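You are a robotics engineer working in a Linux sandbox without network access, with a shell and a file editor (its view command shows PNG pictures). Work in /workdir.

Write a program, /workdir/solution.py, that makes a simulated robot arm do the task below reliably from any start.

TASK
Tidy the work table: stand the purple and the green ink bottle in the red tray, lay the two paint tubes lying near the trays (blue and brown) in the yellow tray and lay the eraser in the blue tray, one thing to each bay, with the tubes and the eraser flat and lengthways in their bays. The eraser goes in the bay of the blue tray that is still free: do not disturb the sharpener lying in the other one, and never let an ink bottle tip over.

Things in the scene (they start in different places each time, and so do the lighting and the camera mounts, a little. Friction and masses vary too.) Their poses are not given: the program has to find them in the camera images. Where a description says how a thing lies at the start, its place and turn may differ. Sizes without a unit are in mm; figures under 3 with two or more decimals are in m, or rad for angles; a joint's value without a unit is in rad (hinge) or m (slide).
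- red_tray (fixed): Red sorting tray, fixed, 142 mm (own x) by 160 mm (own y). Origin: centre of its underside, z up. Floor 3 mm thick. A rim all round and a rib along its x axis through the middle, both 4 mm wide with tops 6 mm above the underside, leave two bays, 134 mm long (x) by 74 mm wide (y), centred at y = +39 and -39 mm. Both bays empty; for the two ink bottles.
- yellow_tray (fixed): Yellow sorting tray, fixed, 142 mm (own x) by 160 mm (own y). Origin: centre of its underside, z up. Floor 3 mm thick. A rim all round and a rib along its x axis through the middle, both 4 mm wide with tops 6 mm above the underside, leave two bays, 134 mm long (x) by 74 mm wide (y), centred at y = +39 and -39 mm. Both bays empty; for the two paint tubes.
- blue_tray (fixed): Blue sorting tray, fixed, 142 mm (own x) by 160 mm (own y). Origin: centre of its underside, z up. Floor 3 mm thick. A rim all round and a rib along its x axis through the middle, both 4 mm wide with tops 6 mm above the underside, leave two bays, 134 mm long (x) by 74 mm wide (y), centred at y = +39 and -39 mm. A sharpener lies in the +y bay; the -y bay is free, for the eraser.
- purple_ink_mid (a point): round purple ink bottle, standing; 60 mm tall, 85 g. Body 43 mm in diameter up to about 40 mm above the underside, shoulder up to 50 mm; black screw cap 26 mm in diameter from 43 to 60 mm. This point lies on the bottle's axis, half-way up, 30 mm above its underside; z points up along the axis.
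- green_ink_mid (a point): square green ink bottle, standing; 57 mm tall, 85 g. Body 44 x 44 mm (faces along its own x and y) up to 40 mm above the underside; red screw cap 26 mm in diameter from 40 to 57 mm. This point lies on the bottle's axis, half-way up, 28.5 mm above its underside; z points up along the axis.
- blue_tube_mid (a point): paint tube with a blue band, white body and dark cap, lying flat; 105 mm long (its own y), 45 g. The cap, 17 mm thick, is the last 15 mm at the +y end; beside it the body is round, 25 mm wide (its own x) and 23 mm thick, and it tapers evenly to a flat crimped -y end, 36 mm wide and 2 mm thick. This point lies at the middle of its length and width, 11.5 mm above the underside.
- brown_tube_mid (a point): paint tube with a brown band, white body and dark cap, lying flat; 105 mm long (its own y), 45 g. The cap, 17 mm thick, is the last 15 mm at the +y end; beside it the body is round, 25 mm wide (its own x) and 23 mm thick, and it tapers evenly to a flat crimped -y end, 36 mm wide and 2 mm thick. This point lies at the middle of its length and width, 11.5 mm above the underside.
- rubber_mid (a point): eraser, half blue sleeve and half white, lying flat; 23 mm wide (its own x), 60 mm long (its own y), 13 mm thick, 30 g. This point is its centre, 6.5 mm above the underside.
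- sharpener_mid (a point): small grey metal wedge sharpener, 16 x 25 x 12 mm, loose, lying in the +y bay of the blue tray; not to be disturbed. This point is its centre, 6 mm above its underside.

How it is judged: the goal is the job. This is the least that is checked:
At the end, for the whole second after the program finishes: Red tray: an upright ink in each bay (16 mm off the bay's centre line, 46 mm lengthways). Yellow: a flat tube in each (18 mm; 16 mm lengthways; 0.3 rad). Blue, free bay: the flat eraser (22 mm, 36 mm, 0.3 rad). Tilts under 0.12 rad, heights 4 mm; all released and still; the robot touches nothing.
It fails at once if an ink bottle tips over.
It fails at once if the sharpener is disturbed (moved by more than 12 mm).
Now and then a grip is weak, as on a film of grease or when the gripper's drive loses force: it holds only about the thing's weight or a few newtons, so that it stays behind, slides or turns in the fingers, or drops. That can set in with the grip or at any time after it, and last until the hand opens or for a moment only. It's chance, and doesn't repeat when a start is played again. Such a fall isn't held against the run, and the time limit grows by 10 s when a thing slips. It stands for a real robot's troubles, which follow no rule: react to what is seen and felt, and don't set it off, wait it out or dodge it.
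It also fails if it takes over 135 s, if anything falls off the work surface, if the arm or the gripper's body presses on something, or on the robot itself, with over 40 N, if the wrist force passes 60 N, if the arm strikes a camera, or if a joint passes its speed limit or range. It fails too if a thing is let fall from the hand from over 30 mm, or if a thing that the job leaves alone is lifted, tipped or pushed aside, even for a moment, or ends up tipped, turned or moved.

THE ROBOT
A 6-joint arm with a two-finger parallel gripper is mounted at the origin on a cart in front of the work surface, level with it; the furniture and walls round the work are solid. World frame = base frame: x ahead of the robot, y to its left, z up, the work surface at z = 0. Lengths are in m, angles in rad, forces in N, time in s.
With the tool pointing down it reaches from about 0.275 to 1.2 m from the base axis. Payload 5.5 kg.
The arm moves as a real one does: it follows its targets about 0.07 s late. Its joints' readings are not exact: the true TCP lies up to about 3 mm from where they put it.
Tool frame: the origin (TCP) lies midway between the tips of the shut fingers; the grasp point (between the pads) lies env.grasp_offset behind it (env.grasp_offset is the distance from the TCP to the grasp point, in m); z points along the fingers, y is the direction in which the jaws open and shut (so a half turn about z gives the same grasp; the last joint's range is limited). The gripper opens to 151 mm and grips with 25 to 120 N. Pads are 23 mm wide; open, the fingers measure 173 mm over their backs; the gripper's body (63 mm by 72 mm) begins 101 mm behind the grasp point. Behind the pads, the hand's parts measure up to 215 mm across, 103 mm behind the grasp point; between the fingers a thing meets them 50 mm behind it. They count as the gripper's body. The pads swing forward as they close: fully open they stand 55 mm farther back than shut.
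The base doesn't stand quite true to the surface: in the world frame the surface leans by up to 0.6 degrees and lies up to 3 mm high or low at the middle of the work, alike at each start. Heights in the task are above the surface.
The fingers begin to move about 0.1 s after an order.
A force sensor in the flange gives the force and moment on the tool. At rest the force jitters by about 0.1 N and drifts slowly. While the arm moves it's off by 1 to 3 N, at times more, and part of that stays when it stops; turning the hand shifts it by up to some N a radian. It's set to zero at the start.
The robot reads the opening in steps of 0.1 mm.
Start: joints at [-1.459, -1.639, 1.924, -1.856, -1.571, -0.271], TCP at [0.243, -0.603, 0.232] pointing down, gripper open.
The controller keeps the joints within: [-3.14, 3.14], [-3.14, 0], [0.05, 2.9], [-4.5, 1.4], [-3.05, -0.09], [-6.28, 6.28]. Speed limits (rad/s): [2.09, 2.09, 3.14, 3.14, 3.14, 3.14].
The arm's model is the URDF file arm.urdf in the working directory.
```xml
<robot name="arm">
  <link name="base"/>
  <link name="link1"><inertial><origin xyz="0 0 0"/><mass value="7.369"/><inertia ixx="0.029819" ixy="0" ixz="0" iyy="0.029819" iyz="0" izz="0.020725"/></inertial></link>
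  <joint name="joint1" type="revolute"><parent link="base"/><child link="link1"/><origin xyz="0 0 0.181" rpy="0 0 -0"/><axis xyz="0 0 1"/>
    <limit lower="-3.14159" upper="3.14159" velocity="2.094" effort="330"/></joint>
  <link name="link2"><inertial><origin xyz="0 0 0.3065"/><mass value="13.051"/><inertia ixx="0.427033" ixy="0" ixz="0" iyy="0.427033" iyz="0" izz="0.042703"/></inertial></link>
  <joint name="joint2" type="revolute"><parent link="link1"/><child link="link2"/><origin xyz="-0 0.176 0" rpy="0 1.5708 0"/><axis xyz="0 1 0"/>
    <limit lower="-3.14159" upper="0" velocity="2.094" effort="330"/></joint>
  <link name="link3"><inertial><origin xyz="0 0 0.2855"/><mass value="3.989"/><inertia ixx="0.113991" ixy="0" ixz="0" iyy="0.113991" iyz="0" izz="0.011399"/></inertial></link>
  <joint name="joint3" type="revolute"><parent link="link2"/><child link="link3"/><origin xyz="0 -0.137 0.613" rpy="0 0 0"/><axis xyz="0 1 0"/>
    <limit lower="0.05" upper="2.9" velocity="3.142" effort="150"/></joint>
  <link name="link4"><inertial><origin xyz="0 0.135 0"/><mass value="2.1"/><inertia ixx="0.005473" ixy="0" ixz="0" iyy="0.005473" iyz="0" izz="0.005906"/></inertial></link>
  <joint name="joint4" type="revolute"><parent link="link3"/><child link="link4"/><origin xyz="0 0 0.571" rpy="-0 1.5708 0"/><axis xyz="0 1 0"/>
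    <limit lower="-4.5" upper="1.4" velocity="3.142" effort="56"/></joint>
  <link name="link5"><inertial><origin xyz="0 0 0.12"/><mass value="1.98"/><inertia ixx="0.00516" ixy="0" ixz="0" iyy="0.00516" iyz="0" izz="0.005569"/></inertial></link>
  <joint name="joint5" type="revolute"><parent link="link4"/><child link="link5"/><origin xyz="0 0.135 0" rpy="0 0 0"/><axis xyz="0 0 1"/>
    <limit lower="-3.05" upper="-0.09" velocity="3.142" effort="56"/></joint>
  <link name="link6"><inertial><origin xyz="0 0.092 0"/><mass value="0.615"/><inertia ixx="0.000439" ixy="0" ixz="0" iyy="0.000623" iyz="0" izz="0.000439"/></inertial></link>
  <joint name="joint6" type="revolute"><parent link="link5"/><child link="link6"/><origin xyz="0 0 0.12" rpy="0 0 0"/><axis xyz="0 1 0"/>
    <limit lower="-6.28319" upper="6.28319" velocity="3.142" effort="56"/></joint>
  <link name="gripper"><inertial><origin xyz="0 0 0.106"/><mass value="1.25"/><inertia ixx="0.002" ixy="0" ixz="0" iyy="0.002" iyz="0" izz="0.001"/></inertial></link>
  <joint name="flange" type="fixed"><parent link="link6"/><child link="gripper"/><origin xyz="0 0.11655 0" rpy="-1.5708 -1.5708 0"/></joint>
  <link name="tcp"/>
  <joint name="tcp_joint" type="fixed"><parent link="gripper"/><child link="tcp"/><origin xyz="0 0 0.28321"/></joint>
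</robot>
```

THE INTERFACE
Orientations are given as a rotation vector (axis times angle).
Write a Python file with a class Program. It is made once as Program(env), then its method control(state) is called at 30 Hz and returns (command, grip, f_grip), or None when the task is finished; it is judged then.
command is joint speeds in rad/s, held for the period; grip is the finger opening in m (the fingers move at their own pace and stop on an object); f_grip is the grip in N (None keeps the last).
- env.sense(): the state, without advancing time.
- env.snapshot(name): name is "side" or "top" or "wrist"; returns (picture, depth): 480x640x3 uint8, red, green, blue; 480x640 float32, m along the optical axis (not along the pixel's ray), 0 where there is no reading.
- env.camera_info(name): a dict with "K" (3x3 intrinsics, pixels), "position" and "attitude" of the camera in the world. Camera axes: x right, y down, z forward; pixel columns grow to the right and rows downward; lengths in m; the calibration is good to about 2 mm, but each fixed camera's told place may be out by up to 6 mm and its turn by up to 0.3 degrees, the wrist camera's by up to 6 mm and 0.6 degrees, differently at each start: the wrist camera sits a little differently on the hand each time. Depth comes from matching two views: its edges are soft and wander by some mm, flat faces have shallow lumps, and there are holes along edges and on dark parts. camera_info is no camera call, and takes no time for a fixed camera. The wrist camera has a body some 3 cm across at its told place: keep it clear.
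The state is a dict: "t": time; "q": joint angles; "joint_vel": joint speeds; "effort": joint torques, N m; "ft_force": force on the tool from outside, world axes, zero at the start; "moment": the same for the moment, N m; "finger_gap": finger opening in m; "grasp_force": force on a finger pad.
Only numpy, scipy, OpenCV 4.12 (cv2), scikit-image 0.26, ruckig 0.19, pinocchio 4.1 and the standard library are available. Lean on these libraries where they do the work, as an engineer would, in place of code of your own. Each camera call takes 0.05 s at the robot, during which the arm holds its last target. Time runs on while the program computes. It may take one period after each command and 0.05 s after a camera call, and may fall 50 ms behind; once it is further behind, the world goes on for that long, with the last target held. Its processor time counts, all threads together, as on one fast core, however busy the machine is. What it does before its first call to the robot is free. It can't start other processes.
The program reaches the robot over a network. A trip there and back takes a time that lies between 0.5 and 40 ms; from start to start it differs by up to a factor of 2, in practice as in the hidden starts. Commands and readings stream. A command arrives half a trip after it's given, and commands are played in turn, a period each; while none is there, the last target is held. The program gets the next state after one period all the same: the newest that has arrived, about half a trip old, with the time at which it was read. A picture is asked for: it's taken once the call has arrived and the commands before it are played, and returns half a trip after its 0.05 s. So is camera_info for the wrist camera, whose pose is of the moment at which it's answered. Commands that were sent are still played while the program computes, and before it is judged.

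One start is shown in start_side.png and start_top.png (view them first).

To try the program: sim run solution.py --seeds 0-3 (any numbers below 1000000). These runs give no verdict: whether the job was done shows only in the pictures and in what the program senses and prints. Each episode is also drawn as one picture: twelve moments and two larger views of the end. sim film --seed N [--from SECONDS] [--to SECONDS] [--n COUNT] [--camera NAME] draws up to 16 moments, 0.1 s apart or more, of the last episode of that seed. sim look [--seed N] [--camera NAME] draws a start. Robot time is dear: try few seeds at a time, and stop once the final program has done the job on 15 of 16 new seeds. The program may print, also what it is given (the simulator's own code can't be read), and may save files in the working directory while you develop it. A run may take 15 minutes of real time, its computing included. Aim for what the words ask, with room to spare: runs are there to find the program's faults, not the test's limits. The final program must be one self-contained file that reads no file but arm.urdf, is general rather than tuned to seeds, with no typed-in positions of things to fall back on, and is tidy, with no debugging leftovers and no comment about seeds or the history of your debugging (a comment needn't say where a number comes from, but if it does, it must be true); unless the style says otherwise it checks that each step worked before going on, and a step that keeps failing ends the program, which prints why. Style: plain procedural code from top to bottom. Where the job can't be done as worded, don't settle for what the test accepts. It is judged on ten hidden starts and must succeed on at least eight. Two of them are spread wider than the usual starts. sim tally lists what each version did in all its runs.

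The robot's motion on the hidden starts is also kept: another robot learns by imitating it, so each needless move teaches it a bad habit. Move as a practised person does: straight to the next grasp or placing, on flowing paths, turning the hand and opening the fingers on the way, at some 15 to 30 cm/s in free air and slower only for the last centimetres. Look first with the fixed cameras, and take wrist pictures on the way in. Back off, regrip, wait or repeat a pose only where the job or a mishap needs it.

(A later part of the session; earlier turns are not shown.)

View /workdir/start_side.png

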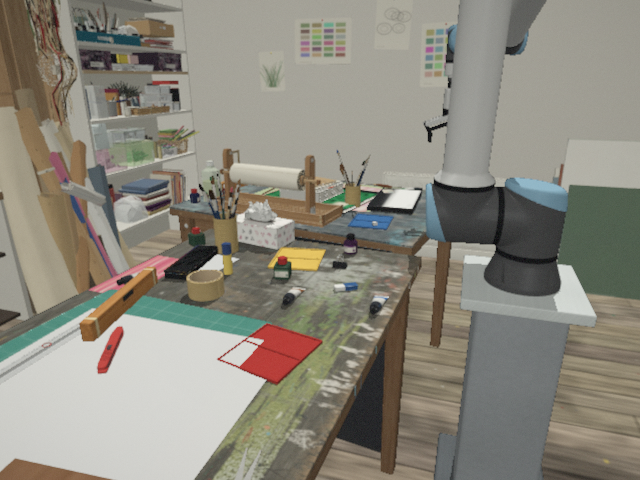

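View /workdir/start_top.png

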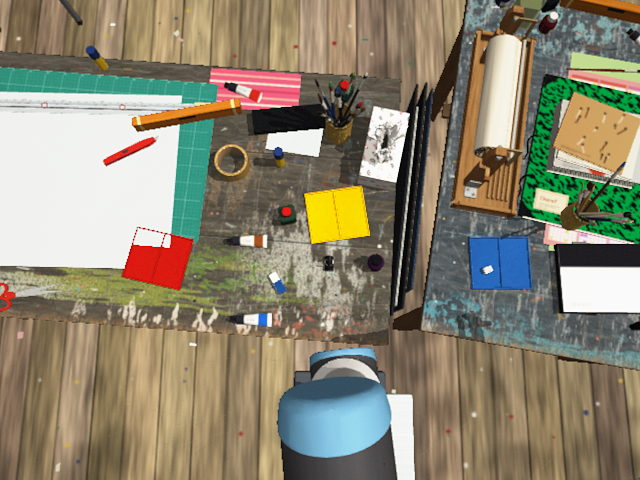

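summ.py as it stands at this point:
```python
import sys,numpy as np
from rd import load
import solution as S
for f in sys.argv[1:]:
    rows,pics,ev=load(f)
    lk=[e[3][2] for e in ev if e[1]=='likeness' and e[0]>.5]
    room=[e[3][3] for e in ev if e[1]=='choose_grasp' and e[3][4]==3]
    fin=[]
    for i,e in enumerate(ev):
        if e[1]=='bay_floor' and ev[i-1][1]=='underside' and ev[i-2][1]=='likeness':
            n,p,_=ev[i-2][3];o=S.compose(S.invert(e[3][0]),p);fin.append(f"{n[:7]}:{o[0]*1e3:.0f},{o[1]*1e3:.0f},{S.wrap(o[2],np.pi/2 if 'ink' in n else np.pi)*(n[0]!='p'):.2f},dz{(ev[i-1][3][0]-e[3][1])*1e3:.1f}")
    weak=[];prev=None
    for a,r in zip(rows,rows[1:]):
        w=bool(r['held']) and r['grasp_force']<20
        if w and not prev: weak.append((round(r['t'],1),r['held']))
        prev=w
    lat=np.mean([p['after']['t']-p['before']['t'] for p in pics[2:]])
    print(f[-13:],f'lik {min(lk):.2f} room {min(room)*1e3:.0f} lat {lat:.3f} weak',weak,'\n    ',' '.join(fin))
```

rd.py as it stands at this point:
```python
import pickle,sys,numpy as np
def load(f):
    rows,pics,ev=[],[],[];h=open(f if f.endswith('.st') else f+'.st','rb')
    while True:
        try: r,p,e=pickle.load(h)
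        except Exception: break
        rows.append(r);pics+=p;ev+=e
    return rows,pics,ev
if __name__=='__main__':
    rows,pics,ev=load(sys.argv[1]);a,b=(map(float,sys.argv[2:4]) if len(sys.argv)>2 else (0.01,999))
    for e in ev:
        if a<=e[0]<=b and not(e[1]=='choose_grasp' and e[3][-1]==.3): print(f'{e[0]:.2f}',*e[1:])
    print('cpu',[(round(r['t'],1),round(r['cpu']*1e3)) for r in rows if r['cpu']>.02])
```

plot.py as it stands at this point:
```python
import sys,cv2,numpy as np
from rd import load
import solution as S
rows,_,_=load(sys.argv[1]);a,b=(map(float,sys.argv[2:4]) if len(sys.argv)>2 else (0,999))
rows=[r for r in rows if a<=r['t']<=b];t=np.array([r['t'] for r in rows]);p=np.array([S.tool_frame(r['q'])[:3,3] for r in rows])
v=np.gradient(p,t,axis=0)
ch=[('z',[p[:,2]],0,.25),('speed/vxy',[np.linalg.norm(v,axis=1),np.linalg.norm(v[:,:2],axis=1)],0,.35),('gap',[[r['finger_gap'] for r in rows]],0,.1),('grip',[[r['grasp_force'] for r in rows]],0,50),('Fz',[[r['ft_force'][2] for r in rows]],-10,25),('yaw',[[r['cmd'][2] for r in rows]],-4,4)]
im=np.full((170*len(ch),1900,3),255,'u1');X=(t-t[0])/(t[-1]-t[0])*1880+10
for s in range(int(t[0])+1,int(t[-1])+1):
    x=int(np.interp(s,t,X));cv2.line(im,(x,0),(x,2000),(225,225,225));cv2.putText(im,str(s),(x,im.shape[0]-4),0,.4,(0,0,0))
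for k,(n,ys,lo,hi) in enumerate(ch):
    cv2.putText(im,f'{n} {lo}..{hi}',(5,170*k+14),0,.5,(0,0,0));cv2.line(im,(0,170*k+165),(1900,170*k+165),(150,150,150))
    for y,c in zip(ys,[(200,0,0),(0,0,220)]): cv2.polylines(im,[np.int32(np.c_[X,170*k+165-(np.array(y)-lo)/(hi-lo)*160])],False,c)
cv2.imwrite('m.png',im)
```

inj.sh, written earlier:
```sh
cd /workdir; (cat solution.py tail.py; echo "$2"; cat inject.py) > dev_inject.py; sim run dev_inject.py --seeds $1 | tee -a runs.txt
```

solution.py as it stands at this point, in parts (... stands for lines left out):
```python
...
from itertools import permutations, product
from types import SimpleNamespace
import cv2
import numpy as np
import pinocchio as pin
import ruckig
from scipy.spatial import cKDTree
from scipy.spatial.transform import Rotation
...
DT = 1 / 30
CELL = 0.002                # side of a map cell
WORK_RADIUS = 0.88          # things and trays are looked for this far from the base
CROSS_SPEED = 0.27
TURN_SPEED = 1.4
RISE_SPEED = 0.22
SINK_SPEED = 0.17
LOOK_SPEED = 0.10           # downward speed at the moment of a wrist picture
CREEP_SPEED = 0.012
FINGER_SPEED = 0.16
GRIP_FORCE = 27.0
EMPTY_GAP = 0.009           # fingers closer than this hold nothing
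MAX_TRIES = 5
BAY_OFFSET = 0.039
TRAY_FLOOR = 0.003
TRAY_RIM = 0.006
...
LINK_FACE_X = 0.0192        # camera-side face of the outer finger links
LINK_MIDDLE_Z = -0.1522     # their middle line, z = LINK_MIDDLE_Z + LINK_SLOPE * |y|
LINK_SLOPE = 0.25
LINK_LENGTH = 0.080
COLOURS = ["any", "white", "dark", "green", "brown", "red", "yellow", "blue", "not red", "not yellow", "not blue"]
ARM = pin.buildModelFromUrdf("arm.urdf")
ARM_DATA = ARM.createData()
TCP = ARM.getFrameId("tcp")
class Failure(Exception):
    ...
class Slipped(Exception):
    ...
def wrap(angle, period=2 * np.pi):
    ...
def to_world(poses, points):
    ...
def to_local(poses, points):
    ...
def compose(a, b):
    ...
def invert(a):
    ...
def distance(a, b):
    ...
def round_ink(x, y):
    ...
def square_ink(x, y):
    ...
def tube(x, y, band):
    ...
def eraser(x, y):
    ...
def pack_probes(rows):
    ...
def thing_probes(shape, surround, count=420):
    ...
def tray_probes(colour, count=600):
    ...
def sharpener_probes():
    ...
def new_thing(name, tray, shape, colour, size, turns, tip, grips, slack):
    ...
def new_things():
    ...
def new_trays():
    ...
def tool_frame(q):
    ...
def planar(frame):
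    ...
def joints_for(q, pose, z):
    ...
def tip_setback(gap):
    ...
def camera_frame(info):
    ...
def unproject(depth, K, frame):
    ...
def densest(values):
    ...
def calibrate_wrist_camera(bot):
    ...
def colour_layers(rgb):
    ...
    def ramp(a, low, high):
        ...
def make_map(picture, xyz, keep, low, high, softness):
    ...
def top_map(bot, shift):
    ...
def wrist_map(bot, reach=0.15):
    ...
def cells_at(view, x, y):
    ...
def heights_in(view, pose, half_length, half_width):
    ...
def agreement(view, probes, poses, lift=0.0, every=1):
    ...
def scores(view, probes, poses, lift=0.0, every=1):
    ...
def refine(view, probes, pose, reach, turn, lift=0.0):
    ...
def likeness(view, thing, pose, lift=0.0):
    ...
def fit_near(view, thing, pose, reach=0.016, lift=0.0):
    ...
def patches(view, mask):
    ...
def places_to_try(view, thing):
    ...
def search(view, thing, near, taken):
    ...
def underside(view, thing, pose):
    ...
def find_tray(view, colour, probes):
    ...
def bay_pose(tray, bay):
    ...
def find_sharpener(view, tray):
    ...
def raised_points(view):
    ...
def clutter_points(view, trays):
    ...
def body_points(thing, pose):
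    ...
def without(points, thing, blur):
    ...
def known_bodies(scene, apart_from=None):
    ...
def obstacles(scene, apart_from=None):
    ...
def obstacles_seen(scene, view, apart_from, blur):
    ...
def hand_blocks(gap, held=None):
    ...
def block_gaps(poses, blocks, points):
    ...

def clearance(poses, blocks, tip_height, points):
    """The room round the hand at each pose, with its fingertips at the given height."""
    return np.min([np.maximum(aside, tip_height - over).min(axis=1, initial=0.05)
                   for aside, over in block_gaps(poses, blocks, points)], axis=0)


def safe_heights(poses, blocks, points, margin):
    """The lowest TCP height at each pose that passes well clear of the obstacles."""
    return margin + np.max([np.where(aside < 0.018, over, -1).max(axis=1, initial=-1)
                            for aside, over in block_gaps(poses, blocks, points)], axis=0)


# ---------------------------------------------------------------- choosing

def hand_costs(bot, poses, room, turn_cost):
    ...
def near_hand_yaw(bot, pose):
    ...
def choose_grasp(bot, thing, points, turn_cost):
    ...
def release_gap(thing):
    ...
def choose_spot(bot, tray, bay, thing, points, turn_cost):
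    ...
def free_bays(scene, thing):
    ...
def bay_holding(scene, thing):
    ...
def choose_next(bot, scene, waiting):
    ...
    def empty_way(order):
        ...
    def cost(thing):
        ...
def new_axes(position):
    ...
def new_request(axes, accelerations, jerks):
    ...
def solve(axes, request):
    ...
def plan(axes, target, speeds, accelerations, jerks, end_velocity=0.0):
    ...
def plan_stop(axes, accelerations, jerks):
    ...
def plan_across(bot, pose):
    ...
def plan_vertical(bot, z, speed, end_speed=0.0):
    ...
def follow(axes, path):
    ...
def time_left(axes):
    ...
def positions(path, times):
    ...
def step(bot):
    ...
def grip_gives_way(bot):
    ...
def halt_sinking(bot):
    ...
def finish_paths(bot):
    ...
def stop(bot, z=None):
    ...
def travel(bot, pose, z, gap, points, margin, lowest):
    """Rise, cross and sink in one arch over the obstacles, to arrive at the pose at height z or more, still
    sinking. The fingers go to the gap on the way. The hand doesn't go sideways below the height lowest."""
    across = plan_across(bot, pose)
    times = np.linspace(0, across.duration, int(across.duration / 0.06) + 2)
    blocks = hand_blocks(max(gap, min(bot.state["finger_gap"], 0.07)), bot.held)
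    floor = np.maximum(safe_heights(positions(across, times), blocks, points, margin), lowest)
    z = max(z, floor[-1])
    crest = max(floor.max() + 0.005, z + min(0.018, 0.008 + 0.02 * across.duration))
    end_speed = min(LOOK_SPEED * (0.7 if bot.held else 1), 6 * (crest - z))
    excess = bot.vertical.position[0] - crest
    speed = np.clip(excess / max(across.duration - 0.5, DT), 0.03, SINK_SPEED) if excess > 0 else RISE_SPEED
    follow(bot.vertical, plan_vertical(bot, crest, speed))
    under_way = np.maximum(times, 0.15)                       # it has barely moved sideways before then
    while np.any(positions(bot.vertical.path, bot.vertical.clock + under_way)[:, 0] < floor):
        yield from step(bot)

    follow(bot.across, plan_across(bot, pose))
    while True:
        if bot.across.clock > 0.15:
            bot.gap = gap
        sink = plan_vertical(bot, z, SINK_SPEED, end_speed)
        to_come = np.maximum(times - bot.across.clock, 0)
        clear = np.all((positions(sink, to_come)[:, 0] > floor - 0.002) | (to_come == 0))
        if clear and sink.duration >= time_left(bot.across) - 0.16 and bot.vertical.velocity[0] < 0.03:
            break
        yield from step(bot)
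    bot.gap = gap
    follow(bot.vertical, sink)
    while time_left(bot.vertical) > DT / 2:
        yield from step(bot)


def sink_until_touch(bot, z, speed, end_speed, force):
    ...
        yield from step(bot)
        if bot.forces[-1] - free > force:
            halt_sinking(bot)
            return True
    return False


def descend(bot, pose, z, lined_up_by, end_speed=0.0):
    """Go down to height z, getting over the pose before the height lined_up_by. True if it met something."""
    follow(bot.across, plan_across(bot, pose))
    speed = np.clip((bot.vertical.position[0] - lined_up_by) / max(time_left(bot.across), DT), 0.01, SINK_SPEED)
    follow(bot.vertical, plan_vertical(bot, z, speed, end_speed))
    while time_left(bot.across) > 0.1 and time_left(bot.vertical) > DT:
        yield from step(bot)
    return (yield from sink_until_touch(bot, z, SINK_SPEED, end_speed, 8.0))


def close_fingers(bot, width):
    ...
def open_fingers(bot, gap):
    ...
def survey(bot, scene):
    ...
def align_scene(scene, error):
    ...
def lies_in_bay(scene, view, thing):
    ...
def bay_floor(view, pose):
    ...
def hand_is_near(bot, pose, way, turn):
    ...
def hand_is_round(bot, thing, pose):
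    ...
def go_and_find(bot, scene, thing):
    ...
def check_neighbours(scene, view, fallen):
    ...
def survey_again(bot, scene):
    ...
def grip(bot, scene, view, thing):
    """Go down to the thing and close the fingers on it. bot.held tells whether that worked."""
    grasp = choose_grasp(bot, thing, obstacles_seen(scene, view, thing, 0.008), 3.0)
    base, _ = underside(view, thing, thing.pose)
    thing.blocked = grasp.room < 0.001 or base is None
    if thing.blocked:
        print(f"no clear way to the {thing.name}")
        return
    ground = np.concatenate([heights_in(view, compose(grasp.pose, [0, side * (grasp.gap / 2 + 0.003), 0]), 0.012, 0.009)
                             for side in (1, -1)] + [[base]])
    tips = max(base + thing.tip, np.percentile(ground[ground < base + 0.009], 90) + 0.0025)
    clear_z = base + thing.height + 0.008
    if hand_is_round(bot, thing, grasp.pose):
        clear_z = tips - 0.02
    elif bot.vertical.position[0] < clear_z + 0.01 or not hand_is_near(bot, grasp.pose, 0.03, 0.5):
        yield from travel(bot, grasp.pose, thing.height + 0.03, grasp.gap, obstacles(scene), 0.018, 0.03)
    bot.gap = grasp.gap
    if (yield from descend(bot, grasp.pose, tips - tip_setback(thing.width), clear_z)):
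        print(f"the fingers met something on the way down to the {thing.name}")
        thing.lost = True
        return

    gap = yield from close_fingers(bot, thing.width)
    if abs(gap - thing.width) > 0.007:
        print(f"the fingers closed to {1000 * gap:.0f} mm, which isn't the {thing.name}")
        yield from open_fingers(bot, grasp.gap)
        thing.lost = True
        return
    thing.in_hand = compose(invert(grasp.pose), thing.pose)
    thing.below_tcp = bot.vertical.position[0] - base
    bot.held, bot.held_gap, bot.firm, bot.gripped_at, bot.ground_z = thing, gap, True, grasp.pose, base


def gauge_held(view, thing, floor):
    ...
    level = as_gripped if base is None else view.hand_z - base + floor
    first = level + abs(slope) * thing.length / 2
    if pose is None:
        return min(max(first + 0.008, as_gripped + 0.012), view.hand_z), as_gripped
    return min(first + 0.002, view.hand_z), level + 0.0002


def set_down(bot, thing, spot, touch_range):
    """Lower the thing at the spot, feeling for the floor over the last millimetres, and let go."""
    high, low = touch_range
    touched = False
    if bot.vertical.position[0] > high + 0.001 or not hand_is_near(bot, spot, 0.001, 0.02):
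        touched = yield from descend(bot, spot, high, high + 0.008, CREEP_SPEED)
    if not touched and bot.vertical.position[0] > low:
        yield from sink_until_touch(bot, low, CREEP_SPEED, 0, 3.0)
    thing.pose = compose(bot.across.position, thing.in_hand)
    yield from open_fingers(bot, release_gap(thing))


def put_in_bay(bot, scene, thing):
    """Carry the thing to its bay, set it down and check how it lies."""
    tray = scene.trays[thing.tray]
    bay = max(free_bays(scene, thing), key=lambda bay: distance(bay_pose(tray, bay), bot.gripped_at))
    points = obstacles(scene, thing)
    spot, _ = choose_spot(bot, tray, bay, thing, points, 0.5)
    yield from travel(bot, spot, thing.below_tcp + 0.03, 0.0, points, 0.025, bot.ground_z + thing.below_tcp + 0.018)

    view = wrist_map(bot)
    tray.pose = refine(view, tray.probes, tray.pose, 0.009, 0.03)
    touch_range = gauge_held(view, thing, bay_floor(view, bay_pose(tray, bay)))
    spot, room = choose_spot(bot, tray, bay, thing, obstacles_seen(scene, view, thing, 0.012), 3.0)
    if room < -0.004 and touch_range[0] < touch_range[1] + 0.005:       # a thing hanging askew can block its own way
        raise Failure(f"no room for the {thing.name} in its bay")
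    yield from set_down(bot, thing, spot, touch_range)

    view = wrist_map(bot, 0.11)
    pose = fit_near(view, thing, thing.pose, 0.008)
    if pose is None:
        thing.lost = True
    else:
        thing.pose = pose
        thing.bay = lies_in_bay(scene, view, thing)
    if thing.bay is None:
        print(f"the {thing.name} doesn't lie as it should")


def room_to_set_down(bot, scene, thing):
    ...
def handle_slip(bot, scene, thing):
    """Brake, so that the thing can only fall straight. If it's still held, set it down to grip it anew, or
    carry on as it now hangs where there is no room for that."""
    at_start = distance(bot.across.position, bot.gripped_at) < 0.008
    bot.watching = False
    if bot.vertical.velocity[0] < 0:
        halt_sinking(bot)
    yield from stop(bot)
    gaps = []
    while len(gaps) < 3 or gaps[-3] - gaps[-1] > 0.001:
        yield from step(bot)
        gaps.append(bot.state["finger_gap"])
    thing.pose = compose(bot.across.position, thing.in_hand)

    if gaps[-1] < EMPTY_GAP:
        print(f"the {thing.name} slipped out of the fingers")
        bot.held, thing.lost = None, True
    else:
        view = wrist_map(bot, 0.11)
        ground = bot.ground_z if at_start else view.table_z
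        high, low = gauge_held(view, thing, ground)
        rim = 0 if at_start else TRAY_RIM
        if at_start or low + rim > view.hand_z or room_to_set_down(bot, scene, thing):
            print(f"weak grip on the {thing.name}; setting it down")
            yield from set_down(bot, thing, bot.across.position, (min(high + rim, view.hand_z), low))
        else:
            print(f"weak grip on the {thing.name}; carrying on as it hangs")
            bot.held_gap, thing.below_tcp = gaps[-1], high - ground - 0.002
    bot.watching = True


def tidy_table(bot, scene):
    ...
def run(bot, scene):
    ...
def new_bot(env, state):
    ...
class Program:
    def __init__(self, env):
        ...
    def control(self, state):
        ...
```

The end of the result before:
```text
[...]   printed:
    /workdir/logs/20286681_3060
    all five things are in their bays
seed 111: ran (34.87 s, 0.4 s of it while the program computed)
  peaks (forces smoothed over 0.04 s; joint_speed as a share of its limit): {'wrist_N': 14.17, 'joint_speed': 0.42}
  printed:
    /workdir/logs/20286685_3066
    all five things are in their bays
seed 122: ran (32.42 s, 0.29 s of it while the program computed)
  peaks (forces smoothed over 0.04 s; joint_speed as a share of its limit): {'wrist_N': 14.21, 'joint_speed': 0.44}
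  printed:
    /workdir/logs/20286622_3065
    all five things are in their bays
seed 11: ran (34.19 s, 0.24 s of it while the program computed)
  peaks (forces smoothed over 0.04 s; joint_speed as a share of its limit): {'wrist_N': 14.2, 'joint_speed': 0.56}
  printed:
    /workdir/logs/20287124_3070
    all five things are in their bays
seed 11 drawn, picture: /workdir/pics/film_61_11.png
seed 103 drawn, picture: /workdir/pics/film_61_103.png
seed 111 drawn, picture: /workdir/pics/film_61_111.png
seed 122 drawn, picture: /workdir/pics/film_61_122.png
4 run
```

```bash
cd /workdir; python summ.py $(ls -t logs/*.st | head -4); python rd.py logs/20286681_3060 | grep spot;  python rd.py logs/20286685_3066 | grep -E 'spot|cpu'; python plot.py logs/20286681_3060
```

View /workdir/m.png

View /workdir/pics/film_61_103.png

```text
86622_3065.st lik 0.98 room 12 lat 0.052 weak [] 
     eraser:1,0,0.02,dz-0.6 purple :1,0,-0.00,dz-0.4 green i:0,0,0.06,dz-0.2 brown t:0,0,-0.03,dz-0.1 blue tu:0,1,-0.02,dz0.1
87124_3070.st lik 0.97 room 13 lat 0.052 weak [] 
     purple :1,0,-0.00,dz-0.1 eraser:1,-1,-0.01,dz-0.3 blue tu:0,-0,0.02,dz0.1 brown t:0,-1,-0.01,dz0.1 green i:1,-1,0.03,dz-0.3
86681_3060.st lik 1.00 room 18 lat 0.053 weak [] 
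     purple :-1,-0,0.00,dz-0.1 green i:0,0,0.02,dz-0.1 eraser:-25,15,-0.13,dz-0.4 brown t:-1,-0,0.01,dz-0.1 blue tu:1,0,0.01,dz-0.1
86685_3066.st lik 1.00 room 30 lat 0.053 weak [] 
     green i:0,-1,-0.05,dz-0.2 purple :0,-0,0.00,dz-0.1 eraser:-28,0,0.02,dz-0.3 brown t:0,-0,0.01,dz0.2 blue tu:-0,-0,0.02,dz0.2
4.93 choose_spot 4 ([0.5945, 0.3786, -1.6507], 0.05)
6.63 choose_spot 0 ([0.5948, 0.3734, -1.6549], 0.05)
10.29 choose_spot 6 ([0.6085, 0.2952, -1.3931], 0.0346)
11.49 choose_spot 4 ([0.608, 0.2959, -1.4031], 0.0309)
15.22 choose_spot 37 ([0.6778, -0.0103, 0.1186], -0.0031)
17.55 choose_spot 20 ([0.6771, -0.0173, -0.0268], 0.0007)
22.06 choose_spot 2 ([0.4041, -0.416, 0.0871], 0.05)
24.79 choose_spot 0 ([0.4004, -0.4206, 0.0681], 0.05)
29.25 choose_spot 0 ([0.372, -0.3444, 0.0681], 0.0226)
31.02 choose_spot 2 ([0.3735, -0.3456, 0.0797], 0.0212)
5.44 choose_spot 8 ([0.5892, 0.4268, -1.4933], 0.05)
7.14 choose_spot 0 ([0.5893, 0.4258, -1.4903], 0.05)
10.82 choose_spot 4 ([0.5954, 0.3499, -1.4903], 0.0329)
11.95 choose_spot 0 ([0.5946, 0.3495, -1.479], 0.0292)
15.71 choose_spot 27 ([0.6509, -0.0403, -3.0342], 0.017)
18.01 choose_spot 20 ([0.6517, -0.0374, -3.0305], 0.0174)
21.80 choose_spot 1 ([0.4552, -0.471, -2.9296], 0.0438)
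25.07 choose_spot 4 ([0.4612, -0.4651, -2.901], 0.0423)
29.69 choose_spot 2 ([0.4651, -0.3838, -2.901], 0.0229)
31.62 choose_spot 0 ([0.4647, -0.3857, -2.9018], 0.0212)
cpu [(0.0, 726), (3.9, 35), (7.1, 52), (8.0, 107), (9.5, 39), (11.9, 63), (12.8, 89), (14.6, 40), (15.7, 31), (18.0, 80), (19.0, 69), (20.6, 55), (25.1, 62), (26.1, 67), (28.4, 48), (31.6, 72), (32.6, 38)]
```

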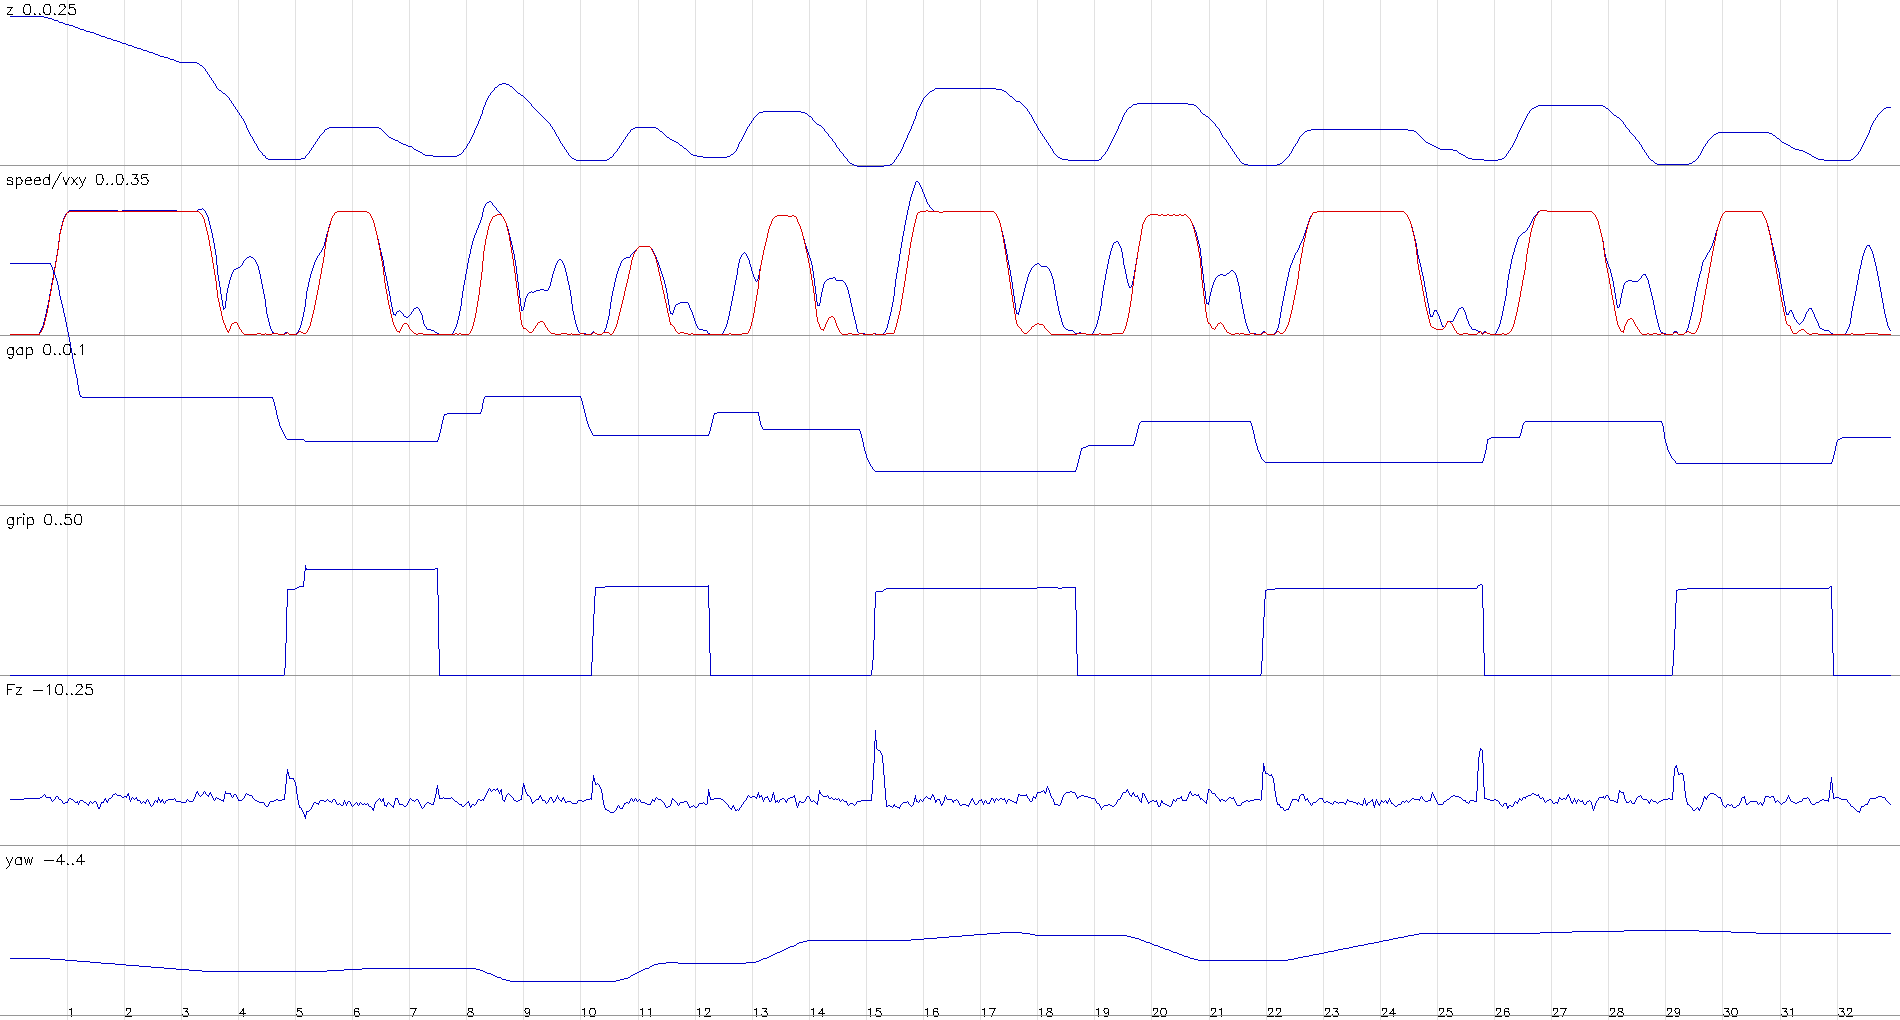

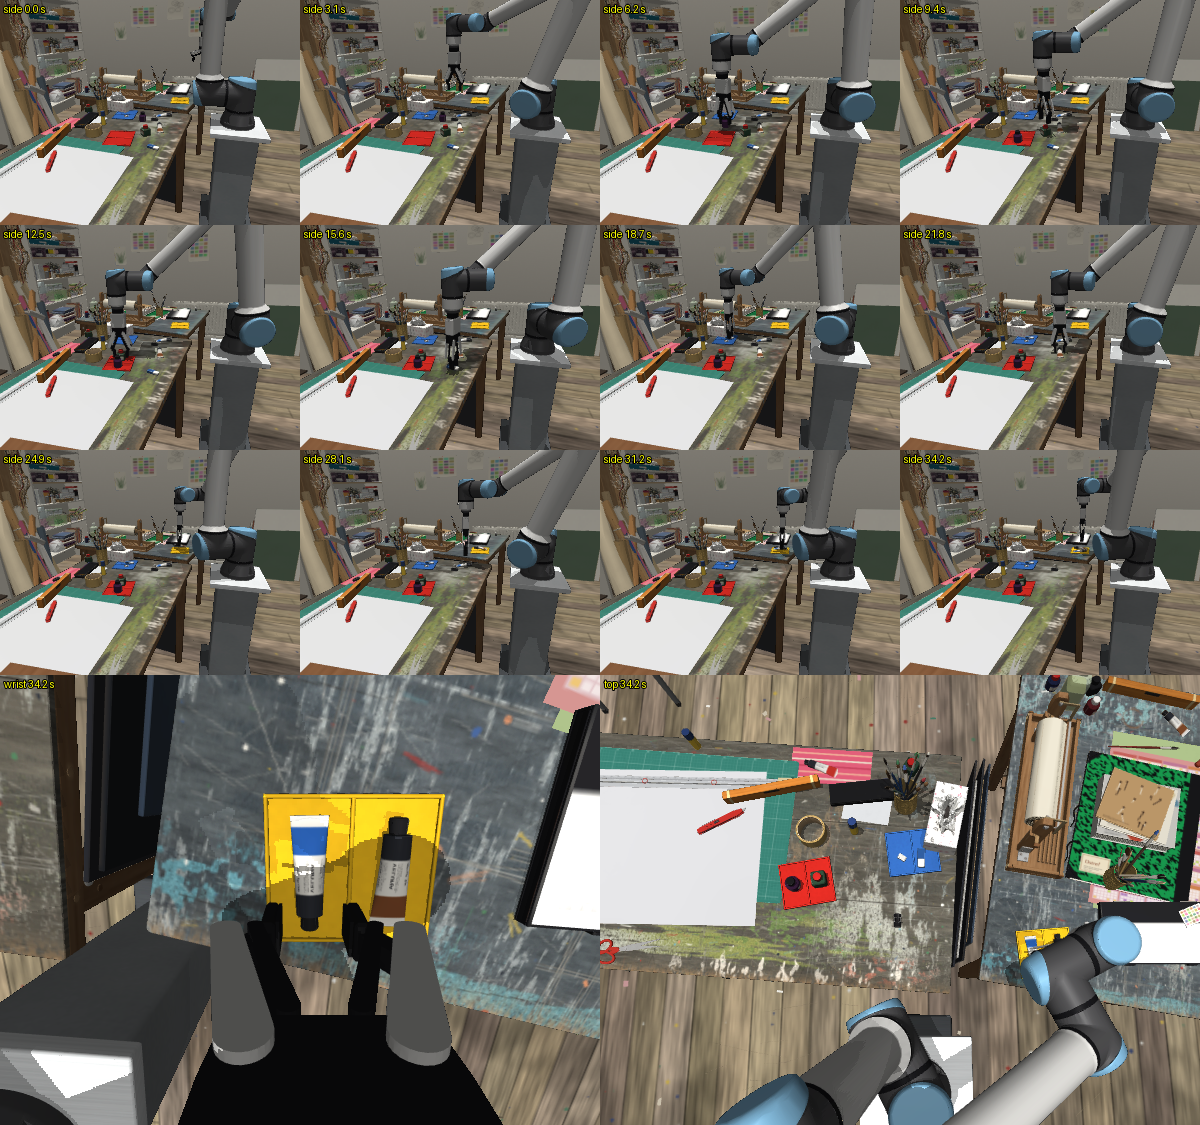

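```bash
cd /workdir; python - <<'E'
s=open('solution.py').read()
def rep(a,b):
    global s
    assert s.count(a)==1,a
    s=s.replace(a,b)
rep('''def safe_heights(poses, blocks, points, margin):
    """The lowest TCP height at each pose that passes well clear of the obstacles."""
    return margin + np.max([np.where(aside < 0.018, over''','''def safe_heights(poses, blocks, points, margin, berth):
    """The lowest TCP height at each pose that passes a margin above all obstacles within the berth."""
    return margin + np.max([np.where(aside < berth, over''')
rep('blocks, points, margin), lowest)','blocks, points, margin, 0.018), lowest)')
rep('''def descend(bot, pose, z, lined_up_by, end_speed=0.0):
    """Go down to height z, getting over the pose before the height lined_up_by. True if it met something."""
''','''def descend(bot, pose, z, lined_up_by, points, end_speed=0.0):
    """Go down to height z, getting over the pose before the height lined_up_by and before coming beside an
    obstacle. True if it met something."""
    blocks = hand_blocks(max(bot.gap, bot.state["finger_gap"]), bot.held)
    lined_up_by = max(lined_up_by, *safe_heights([bot.across.position, pose], blocks, points, 0.006, 0.004))
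''')
rep('''    return (yield from sink_until_touch(bot, z, SINK_SPEED, end_speed, 8.0))''','''    if bot.vertical.position[0] > z + 0.015 or speed < 0.04:
        speed = SINK_SPEED
    return (yield from sink_until_touch(bot, z, speed, end_speed, 8.0))''')
rep('''    grasp = choose_grasp(bot, thing, obstacles_seen(scene, view, thing, 0.008), 3.0)''','''    points = obstacles_seen(scene, view, thing, 0.008)
    grasp = choose_grasp(bot, thing, points, 3.0)''')
rep('tip_setback(thing.width), clear_z))','tip_setback(thing.width), clear_z, points))')
rep('def set_down(bot, thing, spot, touch_range):','def set_down(bot, thing, spot, touch_range, points):')
rep('high, high + 0.008, CREEP_SPEED)','high, high + 0.002, points, CREEP_SPEED)')
rep('''    spot, room = choose_spot(bot, tray, bay, thing, obstacles_seen(scene, view, thing, 0.012), 3.0)
    if room < -0.004''','''    points = obstacles_seen(scene, view, thing, 0.012)
    spot, room = choose_spot(bot, tray, bay, thing, points, 3.0)
    if room < -0.008''')
rep('spot, touch_range)\n\n    view','spot, touch_range, points)\n\n    view')
rep('''            yield from set_down(bot, thing, bot.across.position, (min(high + rim, view.hand_z), low))''','''            touch_range = min(high + rim, view.hand_z), low
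            yield from set_down(bot, thing, bot.across.position, touch_range, obstacles(scene, thing))''')
rep('thing.below_tcp + 0.03, 0.0, points, 0.025, bot','thing.below_tcp + 0.033, 0.0, points, 0.025, bot')
open('solution.py','w').write(s)
E
awk 'length>120' solution.py; python -m pyflakes solution.py 2>&1 | head; sed -n '1,/^# -* obstacles/p' solution.py | sed -n '1,60p;100,185p;255,345p'; bash inj.sh 16 'WHEN=(0.3,1.6);HOLD=.1;SLACK=.0018'
```

```text
"""Tidy the work table: inks to the red tray, paint tubes to the yellow, the eraser to the blue.

The top camera finds the trays, the things and the clutter. A wrist picture on the way in sharpens each
grasp and each placing, and one more after letting go checks the result. Every picture is turned into a
top-down map of height and colour, to which the known shapes are fitted.

Poses are (x, y, yaw). A thing's yaw is the direction of its length, the hand's is that of the tool's x axis,
so the jaws close across it. Functions that move the robot are generators: they yield one command a period.
"""
from itertools import permutations, product
from types import SimpleNamespace

import cv2
import numpy as np
import pinocchio as pin
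import ruckig
from scipy.spatial import cKDTree
from scipy.spatial.transform import Rotation

cv2.setNumThreads(1)

DT = 1 / 30
CELL = 0.002                # side of a map cell
WORK_RADIUS = 0.88          # things and trays are looked for this far from the base
CROSS_SPEED = 0.27
TURN_SPEED = 1.4
RISE_SPEED = 0.22
SINK_SPEED = 0.17
LOOK_SPEED = 0.10           # downward speed at the moment of a wrist picture
CREEP_SPEED = 0.012
FINGER_SPEED = 0.16
GRIP_FORCE = 27.0
EMPTY_GAP = 0.009           # fingers closer than this hold nothing
MAX_TRIES = 5

BAY_OFFSET = 0.039
TRAY_FLOOR = 0.003
TRAY_RIM = 0.006

# Faces of the fully open hand in the tool frame, as measured with the wrist camera and a touch of the table.
LINK_FACE_X = 0.0192        # camera-side face of the outer finger links
LINK_MIDDLE_Z = -0.1522     # their middle line, z = LINK_MIDDLE_Z + LINK_SLOPE * |y|
LINK_SLOPE = 0.25
LINK_LENGTH = 0.080

COLOURS = ["any", "white", "dark", "green", "brown", "red", "yellow", "blue", "not red", "not yellow", "not blue"]

ARM = pin.buildModelFromUrdf("arm.urdf")
ARM_DATA = ARM.createData()
TCP = ARM.getFrameId("tcp")


class Failure(Exception):
    """The job can't go on."""


class Slipped(Exception):
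    """The grip on the thing in the hand is giving way."""


    if r < 13:
        return 60, "dark"
    return (59 - r, "any") if r < 21.5 else None


def square_ink(x, y):
    if np.hypot(x, y) < 13:
        return 57, "red"
    return (40, "green") if np.hypot(max(abs(x) - 18, 0), max(abs(y) - 18, 0)) < 4 else None


def tube(x, y, band):
    half_width = 8.5 if x > 37.5 else np.interp(x, [-52.5, 37.5], [18, 12.5])
    if abs(x) > 52.5 or abs(y) > half_width:
        return None
    ridge = 19 if x > 37.5 else np.interp(x, [-52.5, -20, -5, 15, 25], [1, 12, 17, 21, 22])
    return ridge * (1 - 0.3 * (y / half_width) ** 2), "dark" if x > 18 else band if -40 < x < -18.5 else "white"


def eraser(x, y):
    if abs(x) > 30 or abs(y) > 11.5:
        return None
    return (13, "blue") if x < 4 else (12.3, "white")


def pack_probes(rows):
    """Probes from rows of (x, y, height, colour, on the top face), in mm."""
    x, y, height, colour, top = zip(*rows)
    return SimpleNamespace(xy=np.float32(np.c_[x, y] / 1000), height=np.float32(height) / 1000,
                           colour=np.array([COLOURS.index(c) for c in colour]), top=np.array(top))


def thing_probes(shape, surround, count=420):
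    """Points scattered over a shape and over a strip of bare table round it."""
    rng = np.random.default_rng(0)
    compass = [(np.cos(a), np.sin(a)) for a in np.arange(8) * np.pi / 4]
    rows = []
    while len(rows) < count:
        x, y = rng.uniform([-62, -32], [62, 32])
        here = shape(x, y)
        if here:
            around = [shape(x + 4 * c, y + 4 * s) for c, s in compass]
            rows.append((x, y, *here, all(a and abs(a[0] - here[0]) < 4 for a in around)))
        elif any(shape(x + 7 * c, y + 7 * s) for c, s in compass):
            rows.append((x, y, 0, surround, False))
    return pack_probes(rows)


def tray_probes(colour, count=600):
    """Points on a tray's rim and just outside it."""
    rng = np.random.default_rng(0)
    x, y = rng.uniform([-78, -87], [78, 87], (30 * count, 2)).T
    outside = np.maximum(abs(x) - 71, abs(y) - 80)
    rows = [(x[i], y[i], 4, colour, False) if outside[i] < 0 else (x[i], y[i], 1, "not " + colour, False)
            for i in np.flatnonzero(abs(outside) < 6)[:count]]
    return pack_probes(rows)


def sharpener_probes():
    """A grey island in blue."""
    return pack_probes([(r * np.cos(a), r * np.sin(a), height, colour, False)
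                        for r, height, colour in ((4, 8, "not blue"), (21, 3, "blue"))
                        for a in np.arange(12) * np.pi / 6])


def new_thing(name, tray, shape, colour, size, turns, tip, grips, slack):
    """colour: the colour that marks it. size: length, width where gripped, height. turns: number of like grasps
    in a full turn. tip: height of the fingertips above its underside. grips: places along its length to grip,
    best first. slack: how far it may lie from its bay's middle (along, across, turn)."""
    probes = thing_probes(shape, "not blue" if colour == "blue" else "any")
    return SimpleNamespace(name=name, tray=tray, probes=probes, colour=colour, length=size[0],
                           width=size[1], height=size[2], turns=turns, tip=tip, grips=grips, slack=slack,
                           is_ink=tray == "red", pose=None, bay=None, lost=False, blocked=False, tries=0)


def new_things():
    tube_facts = ((0.105, 0.028, 0.023), 2, 0.004, (0.012, 0.002, 0.022), (0.014, 0.015, 0.2))
    ink_slack = (0.042, 0.013, np.inf)
    return [new_thing("green ink", "red", square_ink, "red", (0.044, 0.044, 0.057), 4, 0.014, (0,), ink_slack),
            new_thing("purple ink", "red", round_ink, "dark", (0.043, 0.043, 0.060), 24, 0.014, (0,), ink_slack),
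            new_thing("blue tube", "yellow", lambda x, y: tube(x, y, "blue"), "blue", *tube_facts),
            new_thing("brown tube", "yellow", lambda x, y: tube(x, y, "brown"), "brown", *tube_facts),
            new_thing("eraser", "blue", eraser, "blue", (0.060, 0.023, 0.013), 2, 0.004, (0, -0.01, 0.01),
                      (0.033, 0.019, 0.2))]


    if abs(error).max() > 0.012:
        raise Failure("the fingers are not where the wrist camera should see them")
    mount[:3, 3] -= error
    bot.mount, bot.wrist_K = mount, info["K"]


# ---------------------------------------------------------------- maps

def colour_layers(rgb):
    """For each of COLOURS, how well each cell matches it, from 0 to 1."""
    r, g, b = np.float32(cv2.split(rgb))
    hue, sat, val = np.float32(cv2.split(cv2.cvtColor(rgb, cv2.COLOR_RGB2HSV)))

    def ramp(a, low, high):
        return np.clip((a - low) / (high - low), 0, 1)

    vivid = ramp(sat, 70, 120) * (val > 25)
    layers = {"any": np.ones_like(hue),
              "white": ramp(val, 70, 230) * ramp(sat, 90, 50),
              "dark": ramp(val, 130, 75) * ramp(r - np.maximum(g, b), 65, 40) * ramp(g - np.maximum(r, b), 12, 4),
              "green": ramp(val, 150, 100) * ((hue > 40) & (hue < 95)),
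              "brown": vivid * ((hue > 3) & (hue < 18)),
              "red": vivid * ramp(r - np.maximum(g, b), 25, 45) * ((hue < 8) | (hue > 170)),
              "yellow": ramp(sat, 130, 190) * ((hue >= 18) & (hue < 35)),
              "blue": vivid * ((hue > 100) & (hue < 122))}
    layers.update({"not " + name: 1 - layers[name] for name in ("red", "yellow", "blue")})
    return np.stack([layers[name].ravel() for name in COLOURS])


def make_map(picture, xyz, keep, low, high, softness):
    """A top-down map between two corners: world z, height above the table and colour. NaN where unseen.
    softness scales how far this camera may misjudge a height."""
    rows, columns = np.ceil(np.subtract(high, low) / CELL).astype(int)
    i, j = (np.int32((xyz[k] - np.float32(low[k])) / np.float32(CELL)) for k in (0, 1))
    pixels = np.flatnonzero(keep & (xyz[2] > -0.03) & (i > 1) & (i < rows - 2) & (j > 1) & (j < columns - 2))
    cell, z = i.ravel()[pixels] * columns + j.ravel()[pixels], xyz[2].ravel()[pixels]
    highest = np.full(rows * columns, -1, np.float32)
    np.maximum.at(highest, cell, z)
    upper = z > highest[cell] - 0.008
    cell, values = cell[upper], [None, z[upper], *picture.reshape(-1, 3)[pixels[upper]].T]
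    sums = [np.float32(np.bincount(cell, v, rows * columns)).reshape(rows, columns) for v in values]
    count, *sums = [np.where(sums[0] > 0, s, cv2.boxFilter(s, -1, (3, 3), normalize=False)) for s in sums]
    z, *rgb = [s / np.maximum(count, 1) for s in sums]
    z = np.where(count > 0.5, z, np.nan).ravel()
    xy = np.float32((np.indices((rows, columns)).reshape(2, -1).T + 0.5) * CELL + low)

    sample = np.flatnonzero(abs(z) < 0.025)[::7]
    if len(sample) < 100:
        raise Failure("a camera sees no table")
    terms = np.c_[xy[sample], np.ones(len(sample))]
    plane = np.array([0, 0, np.median(z[sample])])
    for band in (0.008, 0.005, 0.004):
        near = abs(terms @ plane - z[sample]) < band
        plane = np.linalg.lstsq(terms[near], z[sample][near], rcond=None)[0]
    height = np.float32(z - xy @ plane[:2] - plane[2])
    return SimpleNamespace(low=np.float32(low), size=(rows, columns), xy=xy, z=z, height=height, softness=softness,
                           table_z=plane @ [*np.add(low, high) / 2, 1], colours=colour_layers(np.uint8(np.dstack(rgb))))


def top_map(bot, shift):
    """Map the whole work area with the top camera, its place corrected by shift, leaving out the arm."""
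    picture, depth = bot.env.snapshot("top")
    info = bot.env.camera_info("top")
    depth = np.where(depth > 0, depth, np.float32(9))
    for _ in range(6):                                        # holes take the height of their highest neighbour
        depth = np.where(depth < 9, depth, cv2.erode(depth, cv2.getStructuringElement(cv2.MORPH_CROSS, (3, 3))))
    frame = camera_frame(info)
    frame[:2, 3] += shift
    xyz = unproject(cv2.medianBlur(depth, 3), info["K"], frame)
    keep = (np.hypot(xyz[0], xyz[1]) > 0.27) & (xyz[2] < 0.4)
    tip = tool_frame(bot.state["q"])[:3, 3]
    keep &= (np.hypot(xyz[0] - tip[0], xyz[1] - tip[1]) > 0.15) | (xyz[2] < tip[2] - 0.03)
    return make_map(picture, xyz, keep, (0.2, -0.7), (0.95, 0.75), 0.25)


def wrist_map(bot, reach=0.15):
    """Map what lies round the hand with the wrist camera, leaving out the fingers and the blurred edges."""
    before = bot.state
    picture, depth = bot.env.snapshot("wrist")
    after = bot.env.sense()
    share = np.clip(1 - 0.05 / max(after["t"] - before["t"], 0.05), 0, 1)    # it's taken 0.05 s before the answer
    tool = tool_frame(before["q"] + share * (after["q"] - before["q"]))
    gap = before["finger_gap"]

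    depth = cv2.medianBlur(depth, 3)
    step = cv2.morphologyEx(depth, cv2.MORPH_GRADIENT, np.ones((3, 3), np.uint8))
    x, y, z = unproject(depth, bot.wrist_K, bot.mount)
    above_tips = -z - np.float32(tip_setback(gap))
    hand = (above_tips > 0.06) | ((above_tips > -0.004) & (abs(y) > gap / 2 - 0.002))
    hand &= (abs(x) < 0.045) & (abs(y) < gap / 2 + 0.04)
    keep = (depth > 0) & (step < 0.014 * depth) & ~hand
seed 16: ran (56.15 s, 0.92 s of it while the program computed)
  peaks (forces smoothed over 0.04 s; joint_speed as a share of its limit): {'wrist_N': 11.79, 'joint_speed': 0.48}
  printed:
    /workdir/logs/20435120_3209
    inject blue tube 5.24
    weak grip on the blue tube; setting it down
    inject brown tube 10.08
    weak grip on the brown tube; setting it down
    inject purple ink 20.22
    the purple ink slipped out of the fingers
    the purple ink isn't under the hand; looking for it from above
    the purple ink isn't under the hand; looking for it from above
    the purple ink isn't under the hand; looking for it from above
    the purple ink isn't under the hand; looking for it from above
    giving up: 5 tries at the purple ink have failed
seed 16 drawn, picture: /workdir/pics/film_62_16.png
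1 run
```

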